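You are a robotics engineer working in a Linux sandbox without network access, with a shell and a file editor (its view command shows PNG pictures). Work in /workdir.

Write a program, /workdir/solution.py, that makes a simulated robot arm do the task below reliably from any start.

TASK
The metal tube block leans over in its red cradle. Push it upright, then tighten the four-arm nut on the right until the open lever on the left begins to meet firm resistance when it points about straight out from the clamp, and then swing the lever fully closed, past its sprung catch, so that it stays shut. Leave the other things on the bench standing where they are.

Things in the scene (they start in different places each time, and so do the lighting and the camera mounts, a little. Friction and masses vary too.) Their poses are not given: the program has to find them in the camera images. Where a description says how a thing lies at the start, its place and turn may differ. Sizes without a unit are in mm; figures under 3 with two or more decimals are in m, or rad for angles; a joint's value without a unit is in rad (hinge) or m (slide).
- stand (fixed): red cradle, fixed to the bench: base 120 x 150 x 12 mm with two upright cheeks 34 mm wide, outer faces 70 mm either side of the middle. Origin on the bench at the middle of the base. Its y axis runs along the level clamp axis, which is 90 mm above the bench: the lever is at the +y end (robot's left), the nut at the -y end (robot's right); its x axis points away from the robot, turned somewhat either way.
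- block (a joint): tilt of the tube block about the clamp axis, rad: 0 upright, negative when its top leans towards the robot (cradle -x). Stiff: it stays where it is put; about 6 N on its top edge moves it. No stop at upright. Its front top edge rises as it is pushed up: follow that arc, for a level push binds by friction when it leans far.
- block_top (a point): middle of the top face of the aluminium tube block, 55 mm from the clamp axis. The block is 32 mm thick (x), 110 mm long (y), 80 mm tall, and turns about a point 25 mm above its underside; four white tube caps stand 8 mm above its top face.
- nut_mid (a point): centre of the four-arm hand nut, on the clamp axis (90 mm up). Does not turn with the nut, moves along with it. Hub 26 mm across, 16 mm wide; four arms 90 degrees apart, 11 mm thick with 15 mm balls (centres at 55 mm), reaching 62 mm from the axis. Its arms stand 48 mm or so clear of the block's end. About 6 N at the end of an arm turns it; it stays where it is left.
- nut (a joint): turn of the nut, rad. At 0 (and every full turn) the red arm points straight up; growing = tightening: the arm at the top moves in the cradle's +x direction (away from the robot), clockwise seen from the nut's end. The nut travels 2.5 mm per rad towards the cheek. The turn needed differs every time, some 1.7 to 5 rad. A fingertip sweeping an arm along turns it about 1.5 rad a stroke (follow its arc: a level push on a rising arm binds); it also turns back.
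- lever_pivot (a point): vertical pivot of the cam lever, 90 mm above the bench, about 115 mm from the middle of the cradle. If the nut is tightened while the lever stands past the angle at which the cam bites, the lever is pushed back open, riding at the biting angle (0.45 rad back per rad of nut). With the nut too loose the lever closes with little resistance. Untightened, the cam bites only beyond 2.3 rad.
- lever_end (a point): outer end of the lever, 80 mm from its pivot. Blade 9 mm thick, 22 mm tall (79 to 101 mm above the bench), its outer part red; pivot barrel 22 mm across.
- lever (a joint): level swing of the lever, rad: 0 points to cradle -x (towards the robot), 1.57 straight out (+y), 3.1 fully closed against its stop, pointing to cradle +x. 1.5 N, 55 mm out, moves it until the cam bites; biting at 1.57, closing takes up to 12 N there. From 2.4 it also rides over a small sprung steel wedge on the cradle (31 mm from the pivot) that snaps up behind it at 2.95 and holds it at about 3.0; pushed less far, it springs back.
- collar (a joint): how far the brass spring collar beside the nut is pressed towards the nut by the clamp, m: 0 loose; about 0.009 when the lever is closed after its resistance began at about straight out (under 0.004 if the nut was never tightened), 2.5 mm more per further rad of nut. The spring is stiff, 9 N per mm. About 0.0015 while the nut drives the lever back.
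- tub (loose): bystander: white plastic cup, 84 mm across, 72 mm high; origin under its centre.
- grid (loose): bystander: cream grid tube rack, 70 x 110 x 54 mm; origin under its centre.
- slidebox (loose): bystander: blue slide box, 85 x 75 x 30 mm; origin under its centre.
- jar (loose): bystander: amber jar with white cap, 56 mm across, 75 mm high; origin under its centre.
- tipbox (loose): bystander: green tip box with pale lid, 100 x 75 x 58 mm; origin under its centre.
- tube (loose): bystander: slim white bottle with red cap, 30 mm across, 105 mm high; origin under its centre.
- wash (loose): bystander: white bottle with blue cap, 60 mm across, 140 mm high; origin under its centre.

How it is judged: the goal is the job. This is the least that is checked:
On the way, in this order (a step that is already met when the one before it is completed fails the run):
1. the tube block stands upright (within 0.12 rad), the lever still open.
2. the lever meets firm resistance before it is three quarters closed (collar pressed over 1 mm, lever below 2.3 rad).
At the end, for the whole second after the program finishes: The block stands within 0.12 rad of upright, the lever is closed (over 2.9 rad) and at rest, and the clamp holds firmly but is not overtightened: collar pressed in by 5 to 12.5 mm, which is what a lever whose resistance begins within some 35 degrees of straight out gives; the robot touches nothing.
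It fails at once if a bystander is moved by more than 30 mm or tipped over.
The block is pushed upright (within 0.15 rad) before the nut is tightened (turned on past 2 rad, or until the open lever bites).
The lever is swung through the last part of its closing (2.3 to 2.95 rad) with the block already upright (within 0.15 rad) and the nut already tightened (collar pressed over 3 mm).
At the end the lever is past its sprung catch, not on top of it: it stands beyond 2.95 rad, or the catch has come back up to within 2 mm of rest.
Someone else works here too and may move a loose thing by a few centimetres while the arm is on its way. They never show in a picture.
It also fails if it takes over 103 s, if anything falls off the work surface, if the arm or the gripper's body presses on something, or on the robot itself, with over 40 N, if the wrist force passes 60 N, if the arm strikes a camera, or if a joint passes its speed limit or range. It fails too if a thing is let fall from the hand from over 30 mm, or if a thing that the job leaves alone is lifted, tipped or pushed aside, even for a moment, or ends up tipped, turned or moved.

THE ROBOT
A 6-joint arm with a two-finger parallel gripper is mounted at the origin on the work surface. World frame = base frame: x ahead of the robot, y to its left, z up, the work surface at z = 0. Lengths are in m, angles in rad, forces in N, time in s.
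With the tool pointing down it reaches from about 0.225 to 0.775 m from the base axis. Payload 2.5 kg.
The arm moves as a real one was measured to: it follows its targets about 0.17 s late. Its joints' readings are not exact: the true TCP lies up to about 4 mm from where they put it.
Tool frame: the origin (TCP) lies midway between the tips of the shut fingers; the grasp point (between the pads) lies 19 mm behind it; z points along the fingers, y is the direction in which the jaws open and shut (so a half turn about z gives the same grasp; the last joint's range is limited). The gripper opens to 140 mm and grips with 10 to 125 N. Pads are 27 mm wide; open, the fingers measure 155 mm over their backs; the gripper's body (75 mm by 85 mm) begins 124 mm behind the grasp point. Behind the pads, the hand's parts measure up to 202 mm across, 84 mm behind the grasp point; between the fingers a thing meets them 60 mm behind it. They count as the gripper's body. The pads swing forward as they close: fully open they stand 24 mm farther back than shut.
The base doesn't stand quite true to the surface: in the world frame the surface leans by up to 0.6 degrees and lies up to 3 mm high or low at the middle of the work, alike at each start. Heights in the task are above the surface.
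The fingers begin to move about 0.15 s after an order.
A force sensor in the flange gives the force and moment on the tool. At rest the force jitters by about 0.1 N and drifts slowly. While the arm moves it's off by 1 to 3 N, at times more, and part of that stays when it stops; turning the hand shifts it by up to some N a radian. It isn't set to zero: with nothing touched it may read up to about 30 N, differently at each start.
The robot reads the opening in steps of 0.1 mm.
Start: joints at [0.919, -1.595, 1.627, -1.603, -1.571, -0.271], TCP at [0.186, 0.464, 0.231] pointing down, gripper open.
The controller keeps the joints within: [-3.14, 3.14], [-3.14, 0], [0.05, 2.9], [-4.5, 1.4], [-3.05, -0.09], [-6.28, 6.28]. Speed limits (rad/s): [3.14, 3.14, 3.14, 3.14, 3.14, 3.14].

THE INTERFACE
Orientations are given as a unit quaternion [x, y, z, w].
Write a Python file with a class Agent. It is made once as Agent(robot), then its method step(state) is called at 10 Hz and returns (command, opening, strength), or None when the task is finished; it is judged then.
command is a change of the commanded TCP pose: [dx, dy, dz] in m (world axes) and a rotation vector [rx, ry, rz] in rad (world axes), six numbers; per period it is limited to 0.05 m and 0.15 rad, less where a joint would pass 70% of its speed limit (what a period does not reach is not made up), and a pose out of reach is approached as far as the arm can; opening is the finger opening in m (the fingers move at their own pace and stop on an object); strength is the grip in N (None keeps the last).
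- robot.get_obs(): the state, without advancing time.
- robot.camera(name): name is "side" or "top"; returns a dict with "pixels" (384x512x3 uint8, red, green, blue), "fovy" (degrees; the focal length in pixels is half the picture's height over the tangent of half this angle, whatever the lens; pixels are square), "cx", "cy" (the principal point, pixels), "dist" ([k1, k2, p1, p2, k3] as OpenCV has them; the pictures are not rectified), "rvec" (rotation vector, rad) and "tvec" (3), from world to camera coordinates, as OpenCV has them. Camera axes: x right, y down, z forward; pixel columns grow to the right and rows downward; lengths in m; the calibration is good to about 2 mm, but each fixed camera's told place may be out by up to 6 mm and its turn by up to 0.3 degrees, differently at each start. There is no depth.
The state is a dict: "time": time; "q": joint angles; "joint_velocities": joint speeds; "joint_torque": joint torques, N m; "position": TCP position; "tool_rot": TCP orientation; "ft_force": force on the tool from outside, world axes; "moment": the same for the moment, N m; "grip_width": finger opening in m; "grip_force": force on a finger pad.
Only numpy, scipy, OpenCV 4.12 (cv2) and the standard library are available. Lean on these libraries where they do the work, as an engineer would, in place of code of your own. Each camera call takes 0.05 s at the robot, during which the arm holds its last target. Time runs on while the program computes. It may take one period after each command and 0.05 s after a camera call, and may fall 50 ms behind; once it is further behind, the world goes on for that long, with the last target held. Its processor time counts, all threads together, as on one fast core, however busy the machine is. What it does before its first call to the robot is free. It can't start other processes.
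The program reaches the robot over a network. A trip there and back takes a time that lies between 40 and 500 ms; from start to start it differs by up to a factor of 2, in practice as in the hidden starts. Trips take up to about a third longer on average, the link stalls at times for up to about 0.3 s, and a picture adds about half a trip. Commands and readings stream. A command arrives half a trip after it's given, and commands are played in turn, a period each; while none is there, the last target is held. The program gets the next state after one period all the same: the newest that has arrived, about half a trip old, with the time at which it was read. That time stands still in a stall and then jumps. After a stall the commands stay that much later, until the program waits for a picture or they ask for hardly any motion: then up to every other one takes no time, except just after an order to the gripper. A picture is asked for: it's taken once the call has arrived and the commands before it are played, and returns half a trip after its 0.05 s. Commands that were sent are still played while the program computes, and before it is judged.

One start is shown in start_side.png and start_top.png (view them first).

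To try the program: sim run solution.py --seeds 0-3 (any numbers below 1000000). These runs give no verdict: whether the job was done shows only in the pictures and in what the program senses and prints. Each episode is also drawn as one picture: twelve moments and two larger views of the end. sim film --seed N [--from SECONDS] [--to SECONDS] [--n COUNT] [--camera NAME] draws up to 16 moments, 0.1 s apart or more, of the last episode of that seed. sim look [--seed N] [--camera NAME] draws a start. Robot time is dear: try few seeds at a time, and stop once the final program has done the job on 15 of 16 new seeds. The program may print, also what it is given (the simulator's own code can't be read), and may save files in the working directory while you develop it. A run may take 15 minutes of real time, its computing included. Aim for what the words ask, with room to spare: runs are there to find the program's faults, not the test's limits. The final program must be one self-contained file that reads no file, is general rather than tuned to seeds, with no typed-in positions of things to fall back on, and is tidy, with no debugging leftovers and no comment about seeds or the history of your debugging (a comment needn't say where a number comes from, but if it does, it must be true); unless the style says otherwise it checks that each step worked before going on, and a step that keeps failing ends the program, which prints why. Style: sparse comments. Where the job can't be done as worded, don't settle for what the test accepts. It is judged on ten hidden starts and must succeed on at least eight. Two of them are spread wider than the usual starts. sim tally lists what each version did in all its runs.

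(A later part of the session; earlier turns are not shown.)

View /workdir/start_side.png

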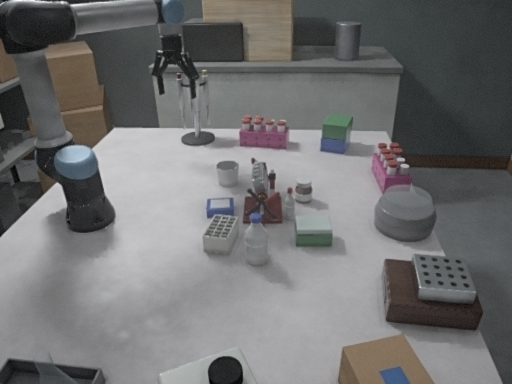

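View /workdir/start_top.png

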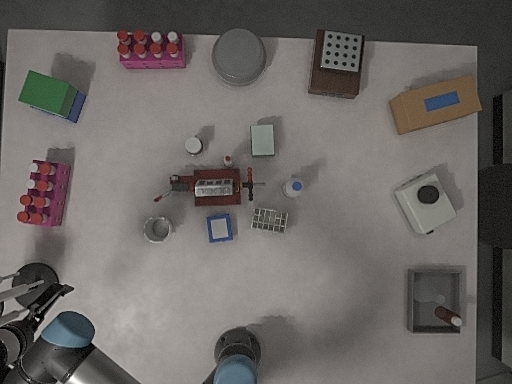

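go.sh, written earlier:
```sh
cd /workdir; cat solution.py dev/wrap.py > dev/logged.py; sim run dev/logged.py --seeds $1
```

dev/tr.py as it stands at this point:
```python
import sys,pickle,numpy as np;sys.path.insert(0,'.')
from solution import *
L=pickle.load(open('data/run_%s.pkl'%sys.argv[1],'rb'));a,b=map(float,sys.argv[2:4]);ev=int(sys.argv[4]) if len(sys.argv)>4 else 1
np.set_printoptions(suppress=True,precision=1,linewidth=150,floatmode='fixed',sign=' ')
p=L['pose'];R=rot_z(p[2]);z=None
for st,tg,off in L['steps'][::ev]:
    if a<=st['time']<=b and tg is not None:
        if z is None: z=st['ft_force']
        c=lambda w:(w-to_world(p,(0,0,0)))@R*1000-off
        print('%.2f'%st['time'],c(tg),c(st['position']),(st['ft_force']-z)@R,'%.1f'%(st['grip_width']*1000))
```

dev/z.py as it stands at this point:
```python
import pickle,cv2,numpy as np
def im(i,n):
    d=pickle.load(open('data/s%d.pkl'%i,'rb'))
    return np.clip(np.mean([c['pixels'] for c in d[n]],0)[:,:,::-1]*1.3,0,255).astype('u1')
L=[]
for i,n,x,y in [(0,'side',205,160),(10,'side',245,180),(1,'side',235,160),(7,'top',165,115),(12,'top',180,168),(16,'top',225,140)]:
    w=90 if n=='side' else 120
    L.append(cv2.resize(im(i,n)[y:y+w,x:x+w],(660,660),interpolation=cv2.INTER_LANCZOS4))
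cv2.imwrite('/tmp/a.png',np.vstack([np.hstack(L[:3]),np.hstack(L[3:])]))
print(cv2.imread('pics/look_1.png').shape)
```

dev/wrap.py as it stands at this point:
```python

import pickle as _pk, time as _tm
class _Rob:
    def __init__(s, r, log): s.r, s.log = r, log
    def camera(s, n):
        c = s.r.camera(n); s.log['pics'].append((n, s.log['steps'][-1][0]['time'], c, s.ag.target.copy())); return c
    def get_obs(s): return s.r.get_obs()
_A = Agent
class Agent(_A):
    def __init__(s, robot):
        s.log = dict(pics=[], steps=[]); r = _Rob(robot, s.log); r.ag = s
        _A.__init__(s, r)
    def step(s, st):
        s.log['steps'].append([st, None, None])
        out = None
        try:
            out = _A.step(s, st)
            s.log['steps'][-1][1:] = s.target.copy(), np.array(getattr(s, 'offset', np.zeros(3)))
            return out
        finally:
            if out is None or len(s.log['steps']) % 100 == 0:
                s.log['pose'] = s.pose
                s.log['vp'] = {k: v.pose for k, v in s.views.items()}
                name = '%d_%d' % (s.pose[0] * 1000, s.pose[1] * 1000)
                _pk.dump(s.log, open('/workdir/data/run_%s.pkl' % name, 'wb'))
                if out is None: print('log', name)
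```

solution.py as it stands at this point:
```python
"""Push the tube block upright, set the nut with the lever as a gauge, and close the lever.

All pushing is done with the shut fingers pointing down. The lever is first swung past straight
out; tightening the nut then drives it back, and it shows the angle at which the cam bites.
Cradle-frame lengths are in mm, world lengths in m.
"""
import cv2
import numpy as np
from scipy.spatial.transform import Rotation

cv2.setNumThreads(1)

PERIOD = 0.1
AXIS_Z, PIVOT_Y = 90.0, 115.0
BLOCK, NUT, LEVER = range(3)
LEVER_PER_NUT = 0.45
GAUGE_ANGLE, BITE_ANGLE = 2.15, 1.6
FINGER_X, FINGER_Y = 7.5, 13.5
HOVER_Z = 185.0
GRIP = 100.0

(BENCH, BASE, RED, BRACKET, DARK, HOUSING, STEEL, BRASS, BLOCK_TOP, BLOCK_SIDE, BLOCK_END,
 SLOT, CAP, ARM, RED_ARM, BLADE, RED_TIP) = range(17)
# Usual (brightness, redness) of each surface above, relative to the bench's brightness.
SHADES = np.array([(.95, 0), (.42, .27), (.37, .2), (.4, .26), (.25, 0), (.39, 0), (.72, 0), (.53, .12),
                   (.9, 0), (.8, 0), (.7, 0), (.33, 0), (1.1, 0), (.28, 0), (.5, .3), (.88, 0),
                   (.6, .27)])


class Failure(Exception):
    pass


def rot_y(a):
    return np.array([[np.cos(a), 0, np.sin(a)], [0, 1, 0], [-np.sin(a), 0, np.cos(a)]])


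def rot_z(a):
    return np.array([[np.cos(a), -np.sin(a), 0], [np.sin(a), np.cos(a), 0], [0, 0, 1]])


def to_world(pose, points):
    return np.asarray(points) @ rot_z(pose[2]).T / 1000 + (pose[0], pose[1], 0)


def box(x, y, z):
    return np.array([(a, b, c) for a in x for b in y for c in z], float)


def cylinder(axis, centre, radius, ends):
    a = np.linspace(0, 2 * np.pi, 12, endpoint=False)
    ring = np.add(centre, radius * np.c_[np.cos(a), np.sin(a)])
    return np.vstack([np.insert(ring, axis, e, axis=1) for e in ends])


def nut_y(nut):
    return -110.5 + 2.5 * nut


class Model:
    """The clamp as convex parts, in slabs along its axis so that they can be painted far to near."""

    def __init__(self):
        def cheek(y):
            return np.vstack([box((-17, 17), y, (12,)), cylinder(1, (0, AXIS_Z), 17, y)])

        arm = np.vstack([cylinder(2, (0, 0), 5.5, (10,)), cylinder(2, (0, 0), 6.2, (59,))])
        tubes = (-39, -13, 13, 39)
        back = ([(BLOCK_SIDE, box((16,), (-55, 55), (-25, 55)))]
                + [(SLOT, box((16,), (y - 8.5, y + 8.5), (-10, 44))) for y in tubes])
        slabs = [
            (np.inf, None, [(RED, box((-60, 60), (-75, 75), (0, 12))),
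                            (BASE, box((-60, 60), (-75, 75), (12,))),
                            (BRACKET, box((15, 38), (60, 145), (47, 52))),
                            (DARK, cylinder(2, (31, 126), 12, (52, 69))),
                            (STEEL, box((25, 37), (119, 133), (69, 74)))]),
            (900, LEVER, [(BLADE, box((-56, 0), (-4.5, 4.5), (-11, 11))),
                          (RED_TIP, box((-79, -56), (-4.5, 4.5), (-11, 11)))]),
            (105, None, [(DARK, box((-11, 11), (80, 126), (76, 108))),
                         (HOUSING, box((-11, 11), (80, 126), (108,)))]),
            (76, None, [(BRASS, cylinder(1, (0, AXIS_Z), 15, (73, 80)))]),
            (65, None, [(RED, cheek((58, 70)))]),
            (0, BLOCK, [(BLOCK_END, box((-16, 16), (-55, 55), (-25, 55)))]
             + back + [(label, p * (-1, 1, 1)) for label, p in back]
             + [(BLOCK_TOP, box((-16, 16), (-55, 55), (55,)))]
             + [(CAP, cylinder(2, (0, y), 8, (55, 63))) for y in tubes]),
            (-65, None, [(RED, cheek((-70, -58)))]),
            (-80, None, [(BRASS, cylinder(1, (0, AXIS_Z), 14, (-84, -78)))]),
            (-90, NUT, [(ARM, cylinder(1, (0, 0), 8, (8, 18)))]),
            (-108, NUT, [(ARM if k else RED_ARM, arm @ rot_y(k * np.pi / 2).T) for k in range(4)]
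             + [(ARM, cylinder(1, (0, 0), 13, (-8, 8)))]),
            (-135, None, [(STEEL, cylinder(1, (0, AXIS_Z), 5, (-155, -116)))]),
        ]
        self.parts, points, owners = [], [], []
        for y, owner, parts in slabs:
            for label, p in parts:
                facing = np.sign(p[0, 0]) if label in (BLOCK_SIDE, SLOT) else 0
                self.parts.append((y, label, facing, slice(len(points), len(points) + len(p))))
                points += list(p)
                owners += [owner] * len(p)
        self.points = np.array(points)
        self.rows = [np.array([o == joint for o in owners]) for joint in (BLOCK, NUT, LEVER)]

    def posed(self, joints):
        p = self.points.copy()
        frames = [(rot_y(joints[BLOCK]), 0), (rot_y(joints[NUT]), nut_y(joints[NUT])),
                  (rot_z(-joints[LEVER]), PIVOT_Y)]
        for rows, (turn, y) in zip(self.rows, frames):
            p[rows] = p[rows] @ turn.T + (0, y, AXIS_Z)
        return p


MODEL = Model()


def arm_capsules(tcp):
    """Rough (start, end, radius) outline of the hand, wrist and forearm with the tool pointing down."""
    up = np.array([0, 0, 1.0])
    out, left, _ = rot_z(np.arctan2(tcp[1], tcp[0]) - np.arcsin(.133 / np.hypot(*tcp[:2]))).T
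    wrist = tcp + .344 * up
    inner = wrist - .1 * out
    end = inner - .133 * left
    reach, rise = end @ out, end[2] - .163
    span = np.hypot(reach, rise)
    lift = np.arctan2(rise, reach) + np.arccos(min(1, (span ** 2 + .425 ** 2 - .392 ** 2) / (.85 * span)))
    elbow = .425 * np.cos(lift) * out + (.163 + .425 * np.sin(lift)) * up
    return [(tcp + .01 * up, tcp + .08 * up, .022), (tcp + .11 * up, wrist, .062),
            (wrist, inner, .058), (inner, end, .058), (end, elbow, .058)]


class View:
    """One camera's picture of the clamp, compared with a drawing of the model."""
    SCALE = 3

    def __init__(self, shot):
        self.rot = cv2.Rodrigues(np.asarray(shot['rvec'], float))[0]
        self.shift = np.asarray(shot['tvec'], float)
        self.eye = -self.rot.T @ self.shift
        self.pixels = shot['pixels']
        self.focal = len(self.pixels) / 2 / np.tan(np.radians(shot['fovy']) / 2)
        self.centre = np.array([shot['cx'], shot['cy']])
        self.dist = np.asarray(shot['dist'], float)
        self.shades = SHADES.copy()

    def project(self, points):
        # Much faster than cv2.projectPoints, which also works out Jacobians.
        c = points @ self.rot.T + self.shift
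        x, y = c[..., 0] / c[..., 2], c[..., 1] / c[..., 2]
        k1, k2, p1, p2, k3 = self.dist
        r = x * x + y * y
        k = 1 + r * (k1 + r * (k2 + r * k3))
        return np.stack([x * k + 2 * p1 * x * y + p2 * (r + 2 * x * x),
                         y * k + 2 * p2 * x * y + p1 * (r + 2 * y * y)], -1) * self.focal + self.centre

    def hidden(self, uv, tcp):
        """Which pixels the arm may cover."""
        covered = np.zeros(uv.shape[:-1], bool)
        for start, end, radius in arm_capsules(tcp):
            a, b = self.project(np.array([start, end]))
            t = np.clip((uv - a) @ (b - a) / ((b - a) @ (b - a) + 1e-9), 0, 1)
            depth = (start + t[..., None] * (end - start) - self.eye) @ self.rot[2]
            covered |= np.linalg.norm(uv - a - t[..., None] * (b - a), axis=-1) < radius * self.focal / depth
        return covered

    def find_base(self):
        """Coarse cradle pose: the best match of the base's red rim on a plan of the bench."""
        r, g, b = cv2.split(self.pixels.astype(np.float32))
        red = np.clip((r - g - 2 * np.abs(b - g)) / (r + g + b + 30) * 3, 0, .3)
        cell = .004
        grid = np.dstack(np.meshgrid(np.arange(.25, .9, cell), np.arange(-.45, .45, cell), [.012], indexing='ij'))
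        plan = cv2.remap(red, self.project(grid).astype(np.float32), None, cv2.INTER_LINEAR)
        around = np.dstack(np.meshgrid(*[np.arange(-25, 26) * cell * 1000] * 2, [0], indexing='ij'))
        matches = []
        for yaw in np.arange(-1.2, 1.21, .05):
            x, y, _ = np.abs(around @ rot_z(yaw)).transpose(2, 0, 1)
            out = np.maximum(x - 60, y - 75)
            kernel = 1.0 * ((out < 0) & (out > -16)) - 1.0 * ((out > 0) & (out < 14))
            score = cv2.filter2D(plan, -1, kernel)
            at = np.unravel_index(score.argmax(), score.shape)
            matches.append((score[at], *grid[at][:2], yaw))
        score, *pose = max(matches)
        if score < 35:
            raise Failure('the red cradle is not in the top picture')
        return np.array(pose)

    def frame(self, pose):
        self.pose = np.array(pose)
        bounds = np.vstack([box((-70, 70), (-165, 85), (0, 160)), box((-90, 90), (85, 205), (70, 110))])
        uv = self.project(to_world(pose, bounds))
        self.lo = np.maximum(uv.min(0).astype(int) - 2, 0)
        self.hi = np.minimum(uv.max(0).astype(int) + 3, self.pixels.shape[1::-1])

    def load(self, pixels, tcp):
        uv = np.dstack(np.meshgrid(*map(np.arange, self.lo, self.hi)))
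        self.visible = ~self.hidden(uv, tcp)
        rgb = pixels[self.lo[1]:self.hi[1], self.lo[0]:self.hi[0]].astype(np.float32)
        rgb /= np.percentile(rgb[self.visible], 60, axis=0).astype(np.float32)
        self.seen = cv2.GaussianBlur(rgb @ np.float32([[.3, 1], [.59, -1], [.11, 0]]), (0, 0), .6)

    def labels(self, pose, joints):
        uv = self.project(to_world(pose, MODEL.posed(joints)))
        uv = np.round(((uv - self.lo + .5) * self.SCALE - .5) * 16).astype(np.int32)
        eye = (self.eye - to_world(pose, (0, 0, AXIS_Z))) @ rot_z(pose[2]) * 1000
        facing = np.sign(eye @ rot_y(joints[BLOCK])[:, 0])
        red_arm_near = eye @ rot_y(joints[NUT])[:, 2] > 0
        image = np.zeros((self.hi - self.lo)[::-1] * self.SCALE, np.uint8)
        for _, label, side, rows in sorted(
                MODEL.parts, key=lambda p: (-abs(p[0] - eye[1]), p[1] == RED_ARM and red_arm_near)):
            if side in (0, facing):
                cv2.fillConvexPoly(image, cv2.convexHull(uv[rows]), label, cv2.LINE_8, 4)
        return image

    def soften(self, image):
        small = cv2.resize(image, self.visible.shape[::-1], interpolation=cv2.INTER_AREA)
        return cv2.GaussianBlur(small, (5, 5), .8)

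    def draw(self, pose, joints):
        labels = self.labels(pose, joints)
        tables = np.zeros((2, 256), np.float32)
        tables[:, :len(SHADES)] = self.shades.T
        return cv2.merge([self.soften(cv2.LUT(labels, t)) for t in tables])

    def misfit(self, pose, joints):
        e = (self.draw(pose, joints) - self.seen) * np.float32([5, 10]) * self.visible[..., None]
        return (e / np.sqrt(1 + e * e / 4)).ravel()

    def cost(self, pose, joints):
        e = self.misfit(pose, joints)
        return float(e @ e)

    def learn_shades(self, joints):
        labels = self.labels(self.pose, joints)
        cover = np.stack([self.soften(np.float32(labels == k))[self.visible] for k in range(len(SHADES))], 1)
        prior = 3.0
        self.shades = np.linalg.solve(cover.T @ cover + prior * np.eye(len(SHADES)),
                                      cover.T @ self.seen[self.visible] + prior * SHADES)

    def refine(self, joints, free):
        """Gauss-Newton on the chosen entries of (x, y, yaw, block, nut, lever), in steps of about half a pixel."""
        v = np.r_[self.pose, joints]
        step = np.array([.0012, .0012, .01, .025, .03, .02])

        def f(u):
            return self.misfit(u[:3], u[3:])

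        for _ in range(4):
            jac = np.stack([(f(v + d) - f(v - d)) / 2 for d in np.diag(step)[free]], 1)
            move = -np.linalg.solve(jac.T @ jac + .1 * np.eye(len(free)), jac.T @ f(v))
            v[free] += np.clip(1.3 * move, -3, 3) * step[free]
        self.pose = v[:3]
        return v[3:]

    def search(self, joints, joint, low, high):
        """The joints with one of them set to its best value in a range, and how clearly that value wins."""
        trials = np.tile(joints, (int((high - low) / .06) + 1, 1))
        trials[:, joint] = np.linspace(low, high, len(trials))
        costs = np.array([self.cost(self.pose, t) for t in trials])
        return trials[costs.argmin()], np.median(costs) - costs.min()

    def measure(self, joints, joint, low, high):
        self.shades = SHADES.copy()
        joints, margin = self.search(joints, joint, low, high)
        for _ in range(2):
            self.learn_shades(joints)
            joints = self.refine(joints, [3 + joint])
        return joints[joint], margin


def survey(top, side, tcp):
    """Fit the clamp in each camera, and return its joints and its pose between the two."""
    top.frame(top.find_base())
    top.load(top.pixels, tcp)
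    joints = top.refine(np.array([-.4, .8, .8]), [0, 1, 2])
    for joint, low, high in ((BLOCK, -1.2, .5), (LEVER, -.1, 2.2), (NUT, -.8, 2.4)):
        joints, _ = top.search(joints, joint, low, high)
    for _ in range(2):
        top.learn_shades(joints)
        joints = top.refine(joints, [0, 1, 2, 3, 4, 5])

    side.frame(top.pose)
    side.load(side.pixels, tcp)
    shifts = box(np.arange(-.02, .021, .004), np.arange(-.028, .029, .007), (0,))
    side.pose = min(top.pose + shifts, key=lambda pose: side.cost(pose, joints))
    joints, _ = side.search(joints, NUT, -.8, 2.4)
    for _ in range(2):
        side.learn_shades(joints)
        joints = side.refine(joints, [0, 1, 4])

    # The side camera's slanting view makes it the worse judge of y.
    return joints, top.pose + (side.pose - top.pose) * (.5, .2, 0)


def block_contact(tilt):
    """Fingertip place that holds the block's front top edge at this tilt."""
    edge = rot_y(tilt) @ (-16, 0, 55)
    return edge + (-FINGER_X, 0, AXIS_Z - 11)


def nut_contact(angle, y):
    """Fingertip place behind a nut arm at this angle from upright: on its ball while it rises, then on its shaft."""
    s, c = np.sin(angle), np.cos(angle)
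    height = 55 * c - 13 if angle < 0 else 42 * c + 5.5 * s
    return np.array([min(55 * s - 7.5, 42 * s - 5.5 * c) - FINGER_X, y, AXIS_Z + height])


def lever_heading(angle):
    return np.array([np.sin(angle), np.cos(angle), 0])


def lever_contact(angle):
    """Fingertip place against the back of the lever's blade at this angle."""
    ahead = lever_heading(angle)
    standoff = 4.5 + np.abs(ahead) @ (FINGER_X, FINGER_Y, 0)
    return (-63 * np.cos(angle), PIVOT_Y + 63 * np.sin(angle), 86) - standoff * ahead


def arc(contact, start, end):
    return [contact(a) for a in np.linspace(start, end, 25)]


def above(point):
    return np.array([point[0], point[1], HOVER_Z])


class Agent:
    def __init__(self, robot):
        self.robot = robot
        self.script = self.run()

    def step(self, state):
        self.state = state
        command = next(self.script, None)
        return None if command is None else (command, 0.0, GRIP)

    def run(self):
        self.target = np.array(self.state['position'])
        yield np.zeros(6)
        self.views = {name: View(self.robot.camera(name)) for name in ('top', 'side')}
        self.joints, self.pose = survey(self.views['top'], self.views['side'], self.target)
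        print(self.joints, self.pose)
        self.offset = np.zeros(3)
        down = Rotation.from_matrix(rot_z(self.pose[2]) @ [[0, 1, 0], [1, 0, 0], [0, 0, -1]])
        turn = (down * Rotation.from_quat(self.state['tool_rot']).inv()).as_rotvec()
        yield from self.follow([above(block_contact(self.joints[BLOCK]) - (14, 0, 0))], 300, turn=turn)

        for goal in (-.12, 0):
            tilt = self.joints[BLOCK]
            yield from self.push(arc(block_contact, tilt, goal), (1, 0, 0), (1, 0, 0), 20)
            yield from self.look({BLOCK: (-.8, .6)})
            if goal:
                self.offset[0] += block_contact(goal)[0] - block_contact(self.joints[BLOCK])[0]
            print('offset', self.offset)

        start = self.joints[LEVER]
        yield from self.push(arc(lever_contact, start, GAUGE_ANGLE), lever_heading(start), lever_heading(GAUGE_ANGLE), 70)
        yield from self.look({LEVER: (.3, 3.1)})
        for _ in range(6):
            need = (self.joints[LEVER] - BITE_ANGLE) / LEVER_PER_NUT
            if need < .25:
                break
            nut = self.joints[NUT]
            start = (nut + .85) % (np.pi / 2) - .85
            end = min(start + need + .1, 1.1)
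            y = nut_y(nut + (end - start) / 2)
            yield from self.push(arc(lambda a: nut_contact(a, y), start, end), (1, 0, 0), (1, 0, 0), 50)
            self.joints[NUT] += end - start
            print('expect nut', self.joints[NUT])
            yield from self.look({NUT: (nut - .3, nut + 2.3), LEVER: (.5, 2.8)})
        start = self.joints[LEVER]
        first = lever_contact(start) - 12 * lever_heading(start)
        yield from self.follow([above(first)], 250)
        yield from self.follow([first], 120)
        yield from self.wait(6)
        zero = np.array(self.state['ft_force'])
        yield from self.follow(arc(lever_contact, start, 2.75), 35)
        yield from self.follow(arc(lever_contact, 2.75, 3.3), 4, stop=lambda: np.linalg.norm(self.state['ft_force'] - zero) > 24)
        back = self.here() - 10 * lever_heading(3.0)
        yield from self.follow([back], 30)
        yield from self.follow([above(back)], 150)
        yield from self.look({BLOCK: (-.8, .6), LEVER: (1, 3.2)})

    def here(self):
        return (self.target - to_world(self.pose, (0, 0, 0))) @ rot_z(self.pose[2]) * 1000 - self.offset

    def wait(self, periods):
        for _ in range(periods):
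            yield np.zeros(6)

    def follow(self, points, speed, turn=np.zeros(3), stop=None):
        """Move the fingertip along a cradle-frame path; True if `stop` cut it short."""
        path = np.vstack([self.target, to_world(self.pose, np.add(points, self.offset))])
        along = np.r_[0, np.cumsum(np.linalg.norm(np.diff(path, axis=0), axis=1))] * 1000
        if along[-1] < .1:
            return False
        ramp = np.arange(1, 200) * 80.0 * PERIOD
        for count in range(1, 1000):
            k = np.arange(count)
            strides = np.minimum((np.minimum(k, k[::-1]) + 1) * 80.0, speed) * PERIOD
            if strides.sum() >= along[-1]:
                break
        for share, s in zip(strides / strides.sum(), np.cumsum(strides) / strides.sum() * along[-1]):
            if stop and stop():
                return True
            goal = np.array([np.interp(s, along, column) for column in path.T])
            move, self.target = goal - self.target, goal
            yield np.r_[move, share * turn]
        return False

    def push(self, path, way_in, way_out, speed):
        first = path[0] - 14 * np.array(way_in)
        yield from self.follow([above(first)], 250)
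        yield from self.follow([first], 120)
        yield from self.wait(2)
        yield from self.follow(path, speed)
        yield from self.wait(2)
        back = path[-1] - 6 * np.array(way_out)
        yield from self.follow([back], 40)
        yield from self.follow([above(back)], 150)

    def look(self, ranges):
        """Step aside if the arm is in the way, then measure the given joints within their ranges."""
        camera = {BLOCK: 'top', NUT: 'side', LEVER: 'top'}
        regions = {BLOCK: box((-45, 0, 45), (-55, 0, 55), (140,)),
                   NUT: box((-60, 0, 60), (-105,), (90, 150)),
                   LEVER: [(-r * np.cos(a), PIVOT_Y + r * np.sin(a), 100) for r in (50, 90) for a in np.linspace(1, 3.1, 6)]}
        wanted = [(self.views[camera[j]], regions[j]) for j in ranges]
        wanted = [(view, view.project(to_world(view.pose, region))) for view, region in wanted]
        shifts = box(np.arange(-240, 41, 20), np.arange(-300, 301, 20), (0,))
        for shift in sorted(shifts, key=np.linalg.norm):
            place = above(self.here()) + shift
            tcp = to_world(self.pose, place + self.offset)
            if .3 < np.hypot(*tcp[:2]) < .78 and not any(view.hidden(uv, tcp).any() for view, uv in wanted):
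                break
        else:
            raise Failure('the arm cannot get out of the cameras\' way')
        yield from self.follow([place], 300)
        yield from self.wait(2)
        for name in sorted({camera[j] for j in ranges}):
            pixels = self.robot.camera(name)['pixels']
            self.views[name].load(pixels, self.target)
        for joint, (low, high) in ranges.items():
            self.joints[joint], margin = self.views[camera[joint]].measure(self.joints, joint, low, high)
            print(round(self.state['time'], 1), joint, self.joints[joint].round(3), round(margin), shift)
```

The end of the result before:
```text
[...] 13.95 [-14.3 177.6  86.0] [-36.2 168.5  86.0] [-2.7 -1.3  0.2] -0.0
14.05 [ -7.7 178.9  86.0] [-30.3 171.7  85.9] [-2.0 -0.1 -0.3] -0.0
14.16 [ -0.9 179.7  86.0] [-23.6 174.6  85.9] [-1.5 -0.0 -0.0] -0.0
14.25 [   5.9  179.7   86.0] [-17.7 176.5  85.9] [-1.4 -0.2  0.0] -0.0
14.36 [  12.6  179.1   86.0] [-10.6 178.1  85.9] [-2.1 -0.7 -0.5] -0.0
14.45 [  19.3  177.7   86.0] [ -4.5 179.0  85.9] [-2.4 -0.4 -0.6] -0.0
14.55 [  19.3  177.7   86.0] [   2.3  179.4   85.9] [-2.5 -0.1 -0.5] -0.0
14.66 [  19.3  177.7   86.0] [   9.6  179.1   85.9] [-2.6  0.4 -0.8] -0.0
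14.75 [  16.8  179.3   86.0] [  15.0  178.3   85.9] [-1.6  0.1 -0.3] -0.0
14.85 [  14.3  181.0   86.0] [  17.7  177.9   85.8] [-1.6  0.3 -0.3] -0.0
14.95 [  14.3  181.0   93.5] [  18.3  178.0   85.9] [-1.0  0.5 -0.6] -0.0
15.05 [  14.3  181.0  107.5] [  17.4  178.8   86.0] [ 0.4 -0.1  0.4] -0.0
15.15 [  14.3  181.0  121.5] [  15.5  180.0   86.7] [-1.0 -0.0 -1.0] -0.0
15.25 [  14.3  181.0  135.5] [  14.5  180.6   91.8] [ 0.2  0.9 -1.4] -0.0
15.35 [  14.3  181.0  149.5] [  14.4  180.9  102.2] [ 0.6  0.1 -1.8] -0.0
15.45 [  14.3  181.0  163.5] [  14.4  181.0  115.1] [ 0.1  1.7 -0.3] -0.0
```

```bash
cd /workdir; cat > dev/rect.py <<'E'
import sys,pickle,numpy as np;sys.path.insert(0,'.')
from solution import *
O=[]
for name in sys.argv[1:]:
  L=pickle.load(open('data/run_%s.pkl'%name,'rb'))
  T=[p for p in L['pics'] if p[0]=='top']
  for p in ([T[0],T[3],T[-2],T[-1]] if len(sys.argv)==2 else [T[-1]]):
    v=View(p[2]);g=np.dstack(np.meshgrid(np.arange(95,-65,-1/3),np.arange(205,-165,-1/3),[95.],indexing='ij'))
    o=cv2.remap(p[2]['pixels'],v.project(to_world(L['vp']['top'],g)).astype('f4'),None,cv2.INTER_CUBIC)[:,:,::-1]
    o=np.clip(o*1.5,0,255).astype('u1').copy()
    for y in (115,-70,-80,-90,-100):
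        for x0 in (0,440): cv2.line(o,((205-y)*3,x0),((205-y)*3,x0+40),(255,200,0),1)
    cv2.circle(o,(270,285),3,(0,255,255));cv2.putText(o,name,(5,20),0,.7,(0,255,255))
    O.append(o)
if len(O)%2:O.append(O[0]*0)
cv2.imwrite('/tmp/a.png',np.vstack([np.hstack(O[i:i+2]) for i in range(0,len(O),2)]))
E
python3 dev/rect.py 509_-22
```

View /tmp/a.png

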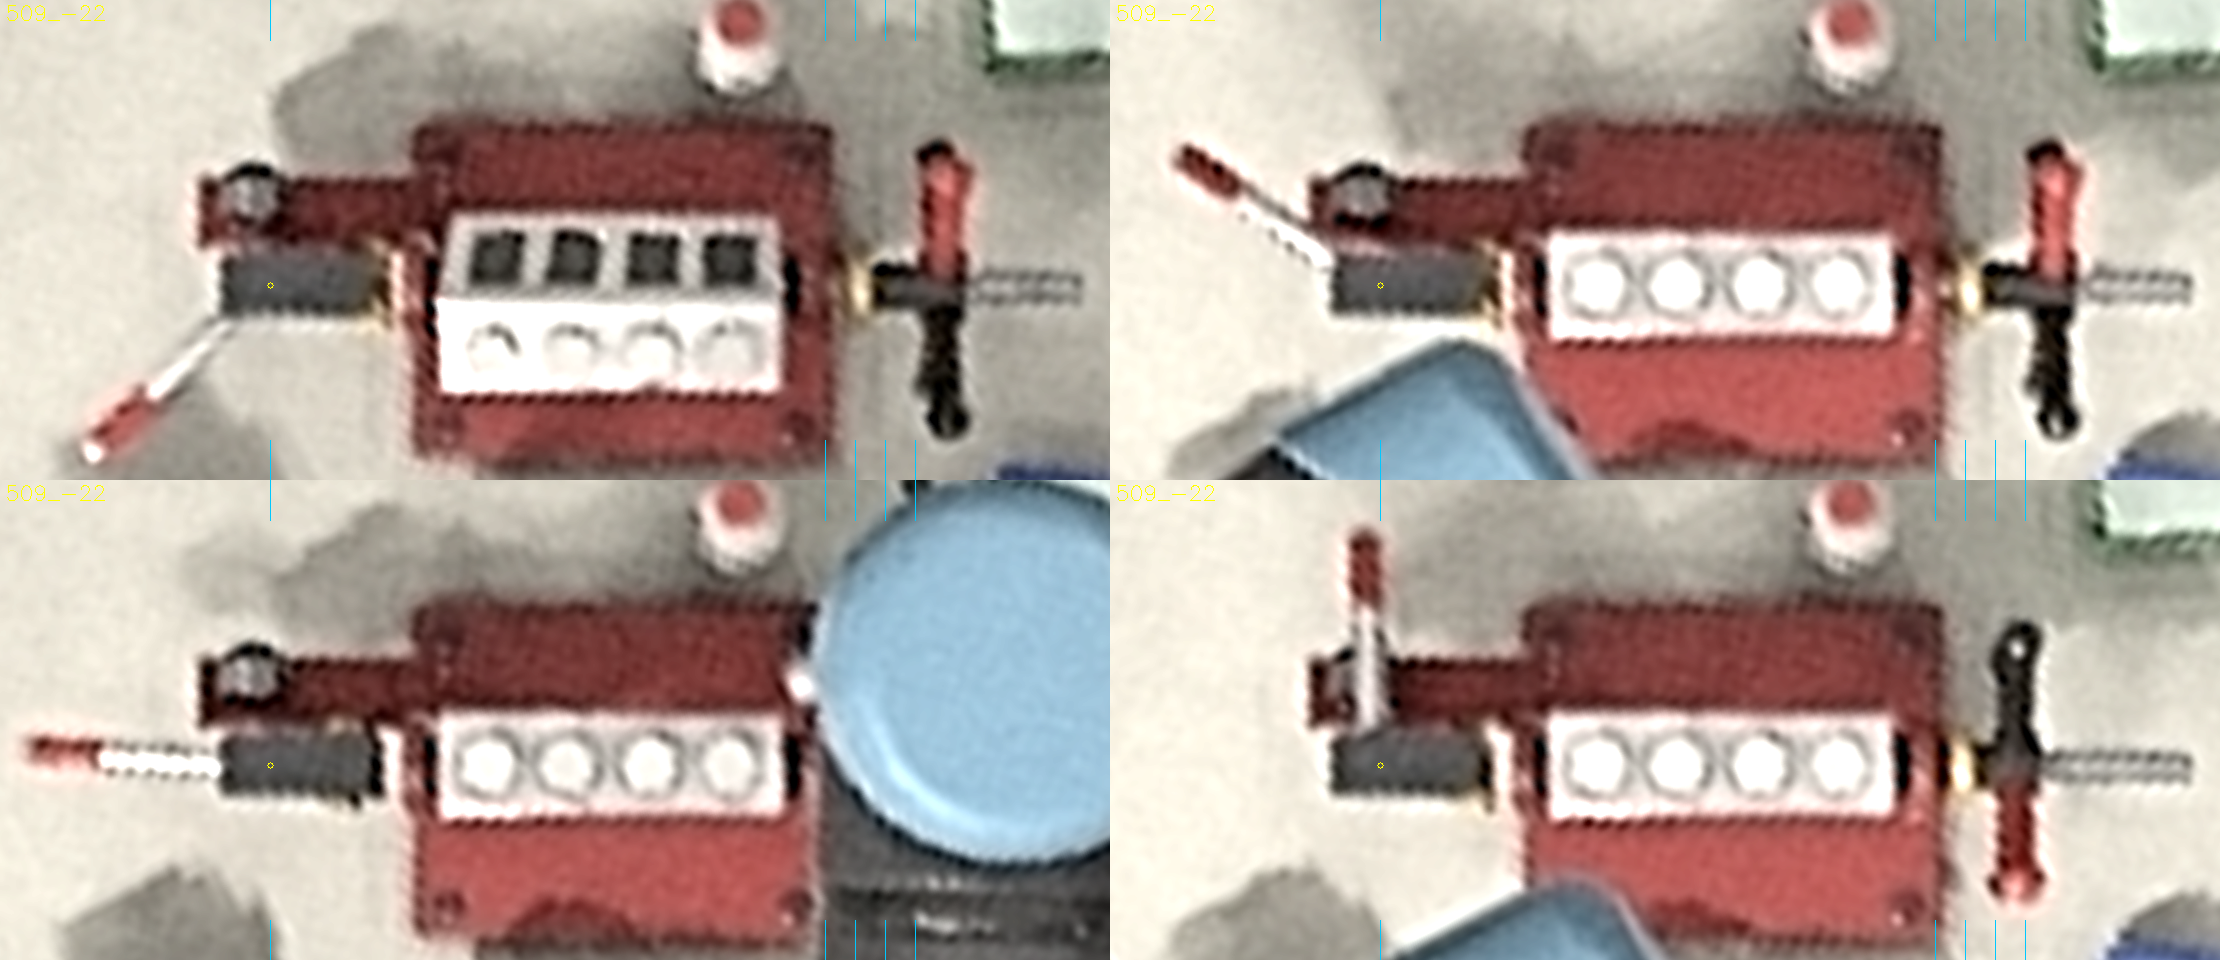

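```bash
cd /workdir; python3 - <<'E'
s=open('solution.py').read()
def rep(a,b):
    global s
    assert s.count(a)==1,a
    s=s.replace(a,b)
rep("BLOCK, NUT, LEVER = range(3)\n","BLOCK, NUT, LEVER, COLLAR = range(4)\nNAMES = ('block', 'nut', 'lever', 'collar')\nCAMERAS = ('top', 'side', 'top', 'top')\n")
rep("GAUGE_ANGLE, BITE_ANGLE = 2.15, 1.6","GAUGE_ANGLE, STRAIGHT_OUT = 2.1, 1.57")
rep("FINGER_X, FINGER_Y = 7.5, 13.5\n","FINGER_X, FINGER_Y = 7.5, 13.5  # half sizes of the shut fingertips\n")
rep("HOVER_Z = 185.0\n","HOVER_Z = 185.0\nTRAVEL_SPEED, ACCELERATION = 230.0, 800.0\nJAM_FORCE = 38.0\n")
rep("(-80, None, [(BRASS, cylinder(1, (0, AXIS_Z), 14, (-84, -78)))]),\n            (-90, NUT, [(ARM, cylinder(1, (0, 0), 8, (8, 18)))]),",
    "(-80, COLLAR, [(ARM, cylinder(1, (0, 0), 8, (-14, -3))), (BRASS, cylinder(1, (0, 0), 14, (-3, 3)))]),\n            (-90, NUT, [(ARM, cylinder(1, (0, 0), 8, (8, 11)))]),")
rep("for joint in (BLOCK, NUT, LEVER)]","for joint in range(len(NAMES))]")
rep("(rot_z(-joints[LEVER]), PIVOT_Y)]","(rot_z(-joints[LEVER]), PIVOT_Y), (np.eye(3), nut_y(joints[NUT]) + 27 - joints[COLLAR])]")
rep("    SCALE = 3\n","    SCALE = 3\n    STEPS = np.array([.0012, .0012, .01, .025, .03, .02, .8])  # x, y, yaw and the joints\n")
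rep('''of (x, y, yaw, block, nut, lever), in steps of about half a pixel."""''','''of the pose and the joints."""''')
rep("        step = np.array([.0012, .0012, .01, .025, .03, .02])\n","")
rep("np.diag(step)[free]","np.diag(self.STEPS)[free]")
rep("* step[free]","* self.STEPS[free]")
rep("int((high - low) / .06) + 1","int((high - low) / self.STEPS[3 + joint] / 2) + 1")
rep("np.array([-.4, .8, .8])","np.array([-.4, .8, .8, 0])")
rep("""        joints, _ = top.search(joints, joint, low, high)
""","""        joints, margin = top.search(joints, joint, low, high)
        if joint != NUT and margin < View.CLEAR_MARGIN:
            raise Failure(f'the {NAMES[joint]} cannot be made out in the top picture')
""")
rep("    SCALE = 3\n","    SCALE = 3\n    CLEAR_MARGIN = 30\n")
s=s[:s.index("def block_contact")]+'''# On the block and the nut the fingertip rises faster than the part, so that friction lifts and does not bind.
def block_contact(tilt, way=1):
    """Fingertip place that holds the block's top edge at this tilt, pushing towards +x or, with way -1, -x."""
    tilt *= way
    return (rot_y(tilt) @ (-16, 0, 55) + (-FINGER_X, 0, AXIS_Z - 11 + 22 * tilt)) * (way, 1, 1)


def nut_contact(angle, y):
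    """Fingertip place behind a nut arm at this angle from upright: on its ball while it rises, then on its shaft."""
    s, c = np.sin(angle), np.cos(angle)
    radius = min(39 + 11 * angle, 45)
    height = 55 * c - 55 + radius if angle < 0 else radius * c + 5.5 * s
    return np.array([min(55 * s - 7.5, radius * s - 5.5 * c) - FINGER_X, y, AXIS_Z + height])


def lever_heading(angle):
    return np.array([np.sin(angle), np.cos(angle), 0])


def lever_contact(angle):
    """Fingertip place against the back of the lever's blade at this angle."""
    ahead = lever_heading(angle)
    standoff = 4.5 + np.abs(ahead) @ (FINGER_X, FINGER_Y, 0)
    return (-63 * np.cos(angle), PIVOT_Y + 63 * np.sin(angle), 87) - standoff * ahead


def arc(contact, start, end):
    return [contact(a) for a in np.linspace(start, end, 25)]


def above(point):
    return np.array([point[0], point[1], HOVER_Z])


def region(joint, low, high):
    """Points that must be in sight to measure a joint within this range."""
    if joint == LEVER:
        return [(-r * np.cos(a), PIVOT_Y + r * np.sin(a), 100) for r in (50, 90) for a in np.linspace(low, high, 8)]
    return {BLOCK: box((-45, 0, 45), (-55, 0, 55), (140,)),
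            NUT: box((-60, 0, 60), (-105,), (90, 150)),
            COLLAR: box((-25, 25), (-110, -65), (100,))}[joint]


class Agent:
    def __init__(self, robot):
        self.robot = robot
        self.offset = np.zeros(3)  # where the arm finds the cradle, relative to where the cameras put it
        self.script = self.run()

    def step(self, state):
        self.state = state
        command = next(self.script, None)
        return None if command is None else (command, 0.0, GRIP)

    def run(self):
        self.target = np.array(self.state['position'])
        try:
            yield from self.find_clamp()
            yield from self.right_block()
            yield from self.set_gauge()
            yield from self.tighten_nut()
            yield from self.look({BLOCK: (-.8, .8)})
            yield from self.right_block(tolerance=.07)
            yield from self.close_lever()
            self.check_result()
        except Failure as failure:
            print(f'stopped: {failure}')
        yield from self.wait(3)

    def report(self, text):
        print(f"{self.state['time']:5.1f} s  {text}")

    def find_clamp(self):
        for tries_left in (2, 1, 0):
            yield from self.wait(1)
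            self.views = {name: View(self.robot.camera(name)) for name in ('top', 'side')}
            try:
                self.joints, self.pose = survey(self.views['top'], self.views['side'], self.target)
                break
            except Failure:
                if not tries_left:
                    raise
        self.report('cradle at ({:.3f}, {:.3f}) turned {:.2f}; block {:.2f}, nut {:.2f}, lever {:.2f}'
                    .format(*self.pose, *self.joints))
        jaws_along_x = Rotation.from_matrix(rot_z(self.pose[2]) @ [[0, 1, 0], [1, 0, 0], [0, 0, -1]])
        turn = (jaws_along_x * Rotation.from_quat(self.state['tool_rot']).inv()).as_rotvec()
        yield from self.follow([above(block_contact(self.joints[BLOCK]) - (20, 0, 0))], TRAVEL_SPEED, turn=turn)

    def right_block(self, tolerance=.04):
        """A long push stops short of upright; where it leaves the block gives the arm's offset along x."""
        pushes = 0
        while abs(tilt := self.joints[BLOCK]) > tolerance:
            if pushes == 5:
                raise Failure(f'the block still leans by {tilt:.2f} rad after {pushes} pushes')
            way = -np.sign(tilt)
            goal = -.13 * way if pushes == 0 and abs(tilt) > .18 else 0.0
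            path = arc(lambda a: block_contact(a, way), tilt, goal)
            yield from self.approach(path[0], (way, 0, 0), 20 if pushes == 0 else 12)
            jammed = yield from self.push(path, 20)
            yield from self.withdraw((way, 0, 0))
            yield from self.look({BLOCK: (-1.0, .8)})
            if not jammed:
                self.offset[0] += np.clip((path[-1] - block_contact(self.joints[BLOCK], way))[0], -12, 12)
            pushes += 1
            self.report(f'block pushed to {self.joints[BLOCK]:.3f}')

    def set_gauge(self):
        """Swing the loose lever past straight out; where it ends up gives the arm's offset along y."""
        for _ in range(3):
            start = self.joints[LEVER]
            yield from self.approach(lever_contact(start), lever_heading(start), 18)
            yield from self.push(arc(lever_contact, start, GAUGE_ANGLE), 60)
            yield from self.withdraw(lever_heading(GAUGE_ANGLE))
            yield from self.look({LEVER: (start - .3, 2.8)})
            angle = self.joints[LEVER]
            self.report(f'lever set to {angle:.2f}')
            ahead = lever_heading(GAUGE_ANGLE)
            short = (lever_contact(GAUGE_ANGLE) - lever_contact(angle)) @ ahead
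            self.offset[1] += np.clip(.6 * short / ahead[1], -6, 6)
            if angle > GAUGE_ANGLE - .2:
                return
        raise Failure('the lever does not swing past straight out')

    def tighten_nut(self):
        gauge = self.joints[LEVER]
        strokes = 0
        while (lever := self.joints[LEVER]) > STRAIGHT_OUT + .15:
            if strokes == 8:
                raise Failure(f'the cam does not bite near straight out after {strokes} strokes of the nut')
            # Until the lever has moved, a stroke is as long as is safe should the cam bite at once.
            riding = lever < gauge - .06
            turn = (lever - STRAIGHT_OUT + (0 if riding else .15)) / LEVER_PER_NUT
            nut = self.joints[NUT]
            start = (nut + .7) % (np.pi / 2) - .7
            end = min(start + turn, max(1.1, start + .4))
            path = arc(lambda a: nut_contact(a, nut_y(nut + a - start)), start, end)
            yield from self.approach(path[0], (1, 0, 0), 13)
            yield from self.push(path, 40)
            yield from self.withdraw((1, 0, 0))
            yield from self.look({NUT: (nut - .3, nut + end - start + .6), LEVER: (.8, 2.7)})
            strokes += 1
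            self.report(f'nut turned to {self.joints[NUT]:.2f}, lever at {self.joints[LEVER]:.2f}')
        if lever < STRAIGHT_OUT - .5:
            raise Failure(f'the nut is too tight: the cam bites at {lever:.2f} rad')

    def close_lever(self):
        """Swing the lever round, then creep on over the catch until its stop is felt."""
        shut = lever_heading(3.0)
        against = -rot_z(self.pose[2]) @ shut
        for limit in (18, 25, 32):
            start = min(self.joints[LEVER], 2.8)
            yield from self.approach(lever_contact(start), lever_heading(start), 14)
            yield from self.wait(5)
            rest = np.array(self.state['ft_force'])

            def at_stop():
                return (self.state['ft_force'] - rest) @ against > limit

            if not (yield from self.follow(arc(lever_contact, start, 2.8), 30, stop=at_stop)):
                yield from self.follow(arc(lever_contact, 2.8, 3.4), 3.5, stop=at_stop)
            yield from self.withdraw(shut, 16)
            yield from self.look({BLOCK: (-.8, .8), LEVER: (1.0, 3.25), COLLAR: (-2, 15)})
            self.report(f'lever pushed shut, rests at {self.joints[LEVER]:.2f}')
            if self.joints[LEVER] > 2.96:
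                return
        raise Failure('the lever does not stay shut')

    def check_result(self):
        block, _, lever, collar = self.joints
        result = f'block {block:.3f} rad, lever {lever:.2f} rad, collar pressed {collar:.1f} mm'
        if abs(block) > .1 or not 5 < collar < 12.5:
            raise Failure(f'the lever is shut but the clamp does not look right: {result}')
        self.report(f'done: {result}')

    def here(self):
        return (self.target - to_world(self.pose, (0, 0, 0))) @ rot_z(self.pose[2]) * 1000 - self.offset

    def wait(self, periods):
        for _ in range(periods):
            yield np.zeros(6)

    def follow(self, points, speed, turn=np.zeros(3), stop=None):
        """Move the fingertip along a cradle-frame path; True if `stop` cut it short."""
        path = np.vstack([self.target, to_world(self.pose, np.add(points, self.offset))])
        along = np.r_[0, np.cumsum(np.linalg.norm(np.diff(path, axis=0), axis=1))] * 1000
        if along[-1] < .1:
            return False
        strides = np.zeros(0)
        while strides.sum() < along[-1]:
            k = np.arange(1, len(strides) + 2)
            strides = np.minimum(np.minimum(k, k[::-1]) * ACCELERATION * PERIOD, speed) * PERIOD
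        shares = strides / strides.sum()
        for share, s in zip(shares, np.cumsum(shares) * along[-1]):
            if stop and stop():
                return True
            goal = np.array([np.interp(s, along, column) for column in path.T])
            move, self.target = goal - self.target, goal
            yield np.r_[move, share * turn]
        return False

    def approach(self, contact, heading, gap):
        behind = contact - gap * np.array(heading)
        yield from self.follow([above(behind)], TRAVEL_SPEED)
        yield from self.follow([behind], 110)
        yield from self.wait(2)

    def push(self, path, speed):
        rest = np.array(self.state['ft_force'])
        jammed = yield from self.follow(path, speed,
                                        stop=lambda: np.linalg.norm(self.state['ft_force'] - rest) > JAM_FORCE)
        if jammed:
            self.report('push cut short by a high force')
        else:
            yield from self.wait(3)
        return jammed

    def withdraw(self, heading, gap=7):
        back = self.here() - gap * np.array(heading)
        yield from self.follow([back], 40)
        yield from self.follow([above(back)], 150)

    def step_aside(self, ranges, least):
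        """Go to the nearest place, at least `least` away, from which the arm hides none of the joints."""
        views = [self.views[CAMERAS[joint]] for joint in ranges]
        spots = [view.project(to_world(view.pose, region(joint, *ranges[joint])))
                 for view, joint in zip(views, ranges)]
        shifts = box(np.arange(-300, 41, 20), np.arange(-360, 361, 20), (0,))
        distances = np.linalg.norm(shifts, axis=1)
        for i in np.argsort(distances):
            place = above(self.here()) + shifts[i]
            tcp = to_world(self.pose, place + self.offset)
            if (distances[i] >= least and .3 < np.hypot(*tcp[:2]) < .78
                    and not any(view.hidden(uv, tcp).any() for view, uv in zip(views, spots))):
                yield from self.follow([place], TRAVEL_SPEED)
                yield from self.wait(3)
                return
        raise Failure('the arm cannot get out of the way of the cameras')

    def look(self, ranges):
        """Measure the given joints, each within its range."""
        for least in (0, 60, 60):
            yield from self.step_aside(ranges, least)
            for name in sorted({CAMERAS[joint] for joint in ranges}):
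                self.views[name].load(self.robot.camera(name)['pixels'], self.target)
            unclear = []
            for joint, (low, high) in ranges.items():
                self.joints[joint], margin = self.views[CAMERAS[joint]].measure(self.joints, joint, low, high)
                if joint != COLLAR and margin < View.CLEAR_MARGIN:
                    unclear.append(NAMES[joint])
            if not unclear:
                return
        raise Failure(f"the {' and the '.join(unclear)} cannot be made out in the pictures")
'''
open('solution.py','w').write(s)
w=open('dev/wrap.py').read()
w=w.replace("if out is None: print('log', name)","if out is None: print('log', name, s.offset.round(1), _M)")
w+='''
_M = {}
_m = View.measure
def _meas(s, j, k, lo, hi):
    r = _m(s, j, k, lo, hi); _M[k] = min(_M.get(k, 1e9), round(r[1])); return r
View.measure = _meas
'''
open('dev/wrap.py','w').write(w)
E
cat > dev/sv.py <<'E'
import sys,pickle,numpy as np;sys.path.insert(0,'.')
from solution import *
for i in range(24):
    d=pickle.load(open('data/s%d.pkl'%i,'rb'));t,s=View(d['top'][0]),View(d['side'][0])
    j,p=survey(t,s,d['state']['position'])
    print(i,j.round(2),np.round(t.measure(j,COLLAR,-4,15),1),np.round(t.measure(j,LEVER,0,3),2),np.round(t.measure(j,BLOCK,-1,.8),2),np.round(s.measure(j,NUT,0,2.5),2))
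E
python3 dev/sv.py; sh dev/go.sh 1-4
```

```text
0 [-0.37  0.63  0.82  0.  ] [-1.1 28.8] [  0.82 279.01] [-3.7000e-01  1.5651e+03] [  0.63 524.33]
1 [-0.35  1.29  0.53  0.  ] [-1.3 53.9] [  0.53 276.4 ] [-3.50000e-01  1.50715e+03] [  1.29 826.04]
2 [-0.45  0.99  0.73  0.  ] [-2.7 43.8] [  0.73 265.28] [-4.50000e-01  1.13718e+03] [9.80000e-01 1.02842e+03]
3 [-0.43  1.32  0.79  0.  ] [ 1.9 22.3] [  0.79 231.69] [-4.40000e-01  1.62598e+03] [  1.32 473.75]
4 [-0.33  0.73  0.83  0.  ] [ 0.6 37.9] [  0.83 251.52] [-3.300e-01  1.158e+03] [  0.72 553.03]
5 [-0.47  0.67  0.98  0.  ] [ 2.7 26. ] [  0.99 295.8 ] [-4.70000e-01  1.59003e+03] [  0.67 558.55]
6 [-0.42  0.9   1.07  0.  ] [-0.8 20.7] [  1.07 240.2 ] [-4.20000e-01  1.27925e+03] [  0.9  697.71]
7 [-0.3   0.53  0.71  0.  ] [-2.7 17.8] [  0.71 302.57] [-3.00000e-01  1.63947e+03] [  0.54 335.41]
8 [-0.46  0.34  0.63  0.  ] [-0.1 40.3] [  0.63 279.33] [-4.60000e-01  1.13756e+03] [3.4000e-01 4.1832e+02]
9 [-0.51  0.72  0.8   0.  ] [-0.5 36.9] [  0.8 299.9] [-5.1000e-01  1.3521e+03] [  0.71 333.59]
10 [-0.47  0.46  0.57  0.  ] [-1.3 18. ] [  0.57 277.68] [-4.50000e-01  1.18771e+03] [  0.46 369.6 ]
11 [-0.46  1.04  0.65  0.  ] [-0.8 32.6] [  0.65 209.77] [-4.60000e-01  1.60916e+03] [  1.04 366.28]
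12 [-0.47  1.14  0.57  0.  ] [-0.3 29.6] [  0.57 219.32] [-4.60000e-01  1.35829e+03] [  1.14 671.44]
13 [-0.37  0.36  0.96  0.  ] [-0.5 27. ] [  0.96 224.65] [-3.70000e-01  1.11292e+03] [3.5000e-01 5.0141e+02]
14 [-0.26  0.7   0.97  0.  ] [-1.7 47.3] [  0.97 198.82] [-2.60000e-01  1.31307e+03] [7.0000e-01 9.1065e+02]
15 [-0.41  0.48  0.65  0.  ] [-0.3 35.7] [  0.65 274.35] [-4.1000e-01  9.1412e+02] [  0.48 457.98]
16 [-0.47  1.37  1.05  0.  ] [-2.1 46.8] [  1.05 237.85] [-4.70000e-01  1.28399e+03] [  1.37 827.91]
17 [-0.32  1.02  0.8   0.  ] [-1.4 44.3] [  0.8  218.89] [-3.2000e-01  1.5379e+03] [  1.02 769.77]
18 [-0.36  1.04  0.81  0.  ] [-0.5 53.5] [  0.82 247.71] [-3.60000e-01  1.37424e+03] [  1.04 692.28]
19 [-0.42  1.01  1.01  0.  ] [-0.8 34.6] [  1.01 218.87] [-4.20000e-01  1.29887e+03] [  1.01 587.95]
20 [-0.35  0.74  0.64  0.  ] [-1.7 45.8] [  0.64 280.62] [-3.4000e-01  8.8344e+02] [  0.74 450.87]
21 [-0.32  1.07  0.96  0.  ] [ 0.9 38.9] [  0.96 233.11] [-3.20000e-01  1.37837e+03] [  1.06 513.37]
22 [-0.25  1.07  0.75  0.  ] [-0.1 23.4] [  0.75 285.32] [-2.60000e-01  1.66977e+03] [  1.07 514.4 ]
23 [-0.37  0.55  0.59  0.  ] [-0.6 29.6] [  0.59 291.04] [-3.70000e-01  1.21571e+03] [  0.55 334.97]
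seed 1: ran (57.51 s, 0.56 s of it while the program computed)
  peaks (forces smoothed over 0.04 s; joint_speed as a share of its limit): {'wrist_N': 24.59, 'joint_speed': 0.27}
  printed:
      0.1 s  cradle at (0.598, 0.010) turned 0.47; block -0.35, nut 1.29, lever 0.53
      8.4 s  block pushed to -0.107
     13.1 s  block pushed to -0.012
     19.8 s  lever set to 2.10
     26.3 s  nut turned to 2.71, lever at 2.10
     32.0 s  nut turned to 4.27, lever at 1.90
     36.7 s  nut turned to 4.98, lever at 1.57
     55.5 s  lever pushed shut, rests at 3.05
     55.5 s  done: block -0.012 rad, lever 3.05 rad, collar pressed 5.3 mm
    log 597_9 [-0.6 -0.2  0. ] {0: 1278, 2: 264, 1: 471, 3: 13}
seed 2: ran (54.99 s, 0.29 s of it while the program computed)
  peaks (forces smoothed over 0.04 s; joint_speed as a share of its limit): {'wrist_N': 24.27, 'joint_speed': 0.2}
  printed:
      0.0 s  cradle at (0.552, 0.041) turned -0.18; block -0.33, nut 0.72, lever 0.83
      7.9 s  block pushed to -0.033
     14.2 s  lever set to 2.10
     19.0 s  nut turned to 1.13, lever at 2.10
     24.8 s  nut turned to 2.67, lever at 2.11
     30.5 s  nut turned to 4.20, lever at 1.96
     35.4 s  nut turned to 4.96, lever at 1.61
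     53.0 s  lever pushed shut, rests at 3.02
     53.0 s  done: block -0.033 rad, lever 3.02 rad, collar pressed 5.4 mm
    log 552_41 [-5.2  0.3  0. ] {0: 1701, 2: 236, 1: 427, 3: 22}
seed 3: ran (55.27 s, 0.48 s of it while the program computed)
  peaks (forces smoothed over 0.04 s; joint_speed as a share of its limit): {'wrist_N': 23.65, 'joint_speed': 0.28}
  printed:
      0.1 s  cradle at (0.535, -0.017) turned 0.41; block -0.45, nut 0.99, lever 0.72
      8.6 s  block pushed to -0.118
     13.1 s  block pushed to -0.010
     19.3 s  lever set to 2.17
     26.2 s  nut turned to 2.64, lever at 2.17
     32.0 s  nut turned to 4.24, lever at 2.09
     37.1 s  nut turned to 5.35, lever at 1.60
     53.3 s  lever pushed shut, rests at 3.04
     53.3 s  done: block -0.010 rad, lever 3.04 rad, collar pressed 5.3 mm
    log 534_-16 [-0.1  4.8  0. ] {0: 1793, 2: 230, 1: 590, 3: 22}
seed 4: ran (56.74 s, 0.55 s of it while the program computed)
  peaks (forces smoothed over 0.04 s; joint_speed as a share of its limit): {'wrist_N': 20.58, 'joint_speed': 0.25}
  printed:
      0.1 s  cradle at (0.636, -0.073) turned -0.50; block -0.44, nut 1.32, lever 0.79
      8.9 s  block pushed to -0.188
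     13.9 s  block pushed to -0.013
     20.0 s  lever set to 2.19
     26.0 s  nut turned to 2.67, lever at 2.19
     31.8 s  nut turned to 4.23, lever at 2.01
     36.8 s  nut turned to 5.16, lever at 1.60
     54.7 s  lever pushed shut, rests at 3.05
     54.7 s  done: block -0.012 rad, lever 3.05 rad, collar pressed 10.0 mm
    log 636_-73 [3.7 6.  0. ] {0: 1480, 2: 235, 1: 526, 3: 11}
seed 1 drawn, picture: /workdir/pics/film_29_1.png
seed 2 drawn, picture: /workdir/pics/film_29_2.png
seed 3 drawn, picture: /workdir/pics/film_29_3.png
seed 4 drawn, picture: /workdir/pics/film_29_4.png
4 run
```

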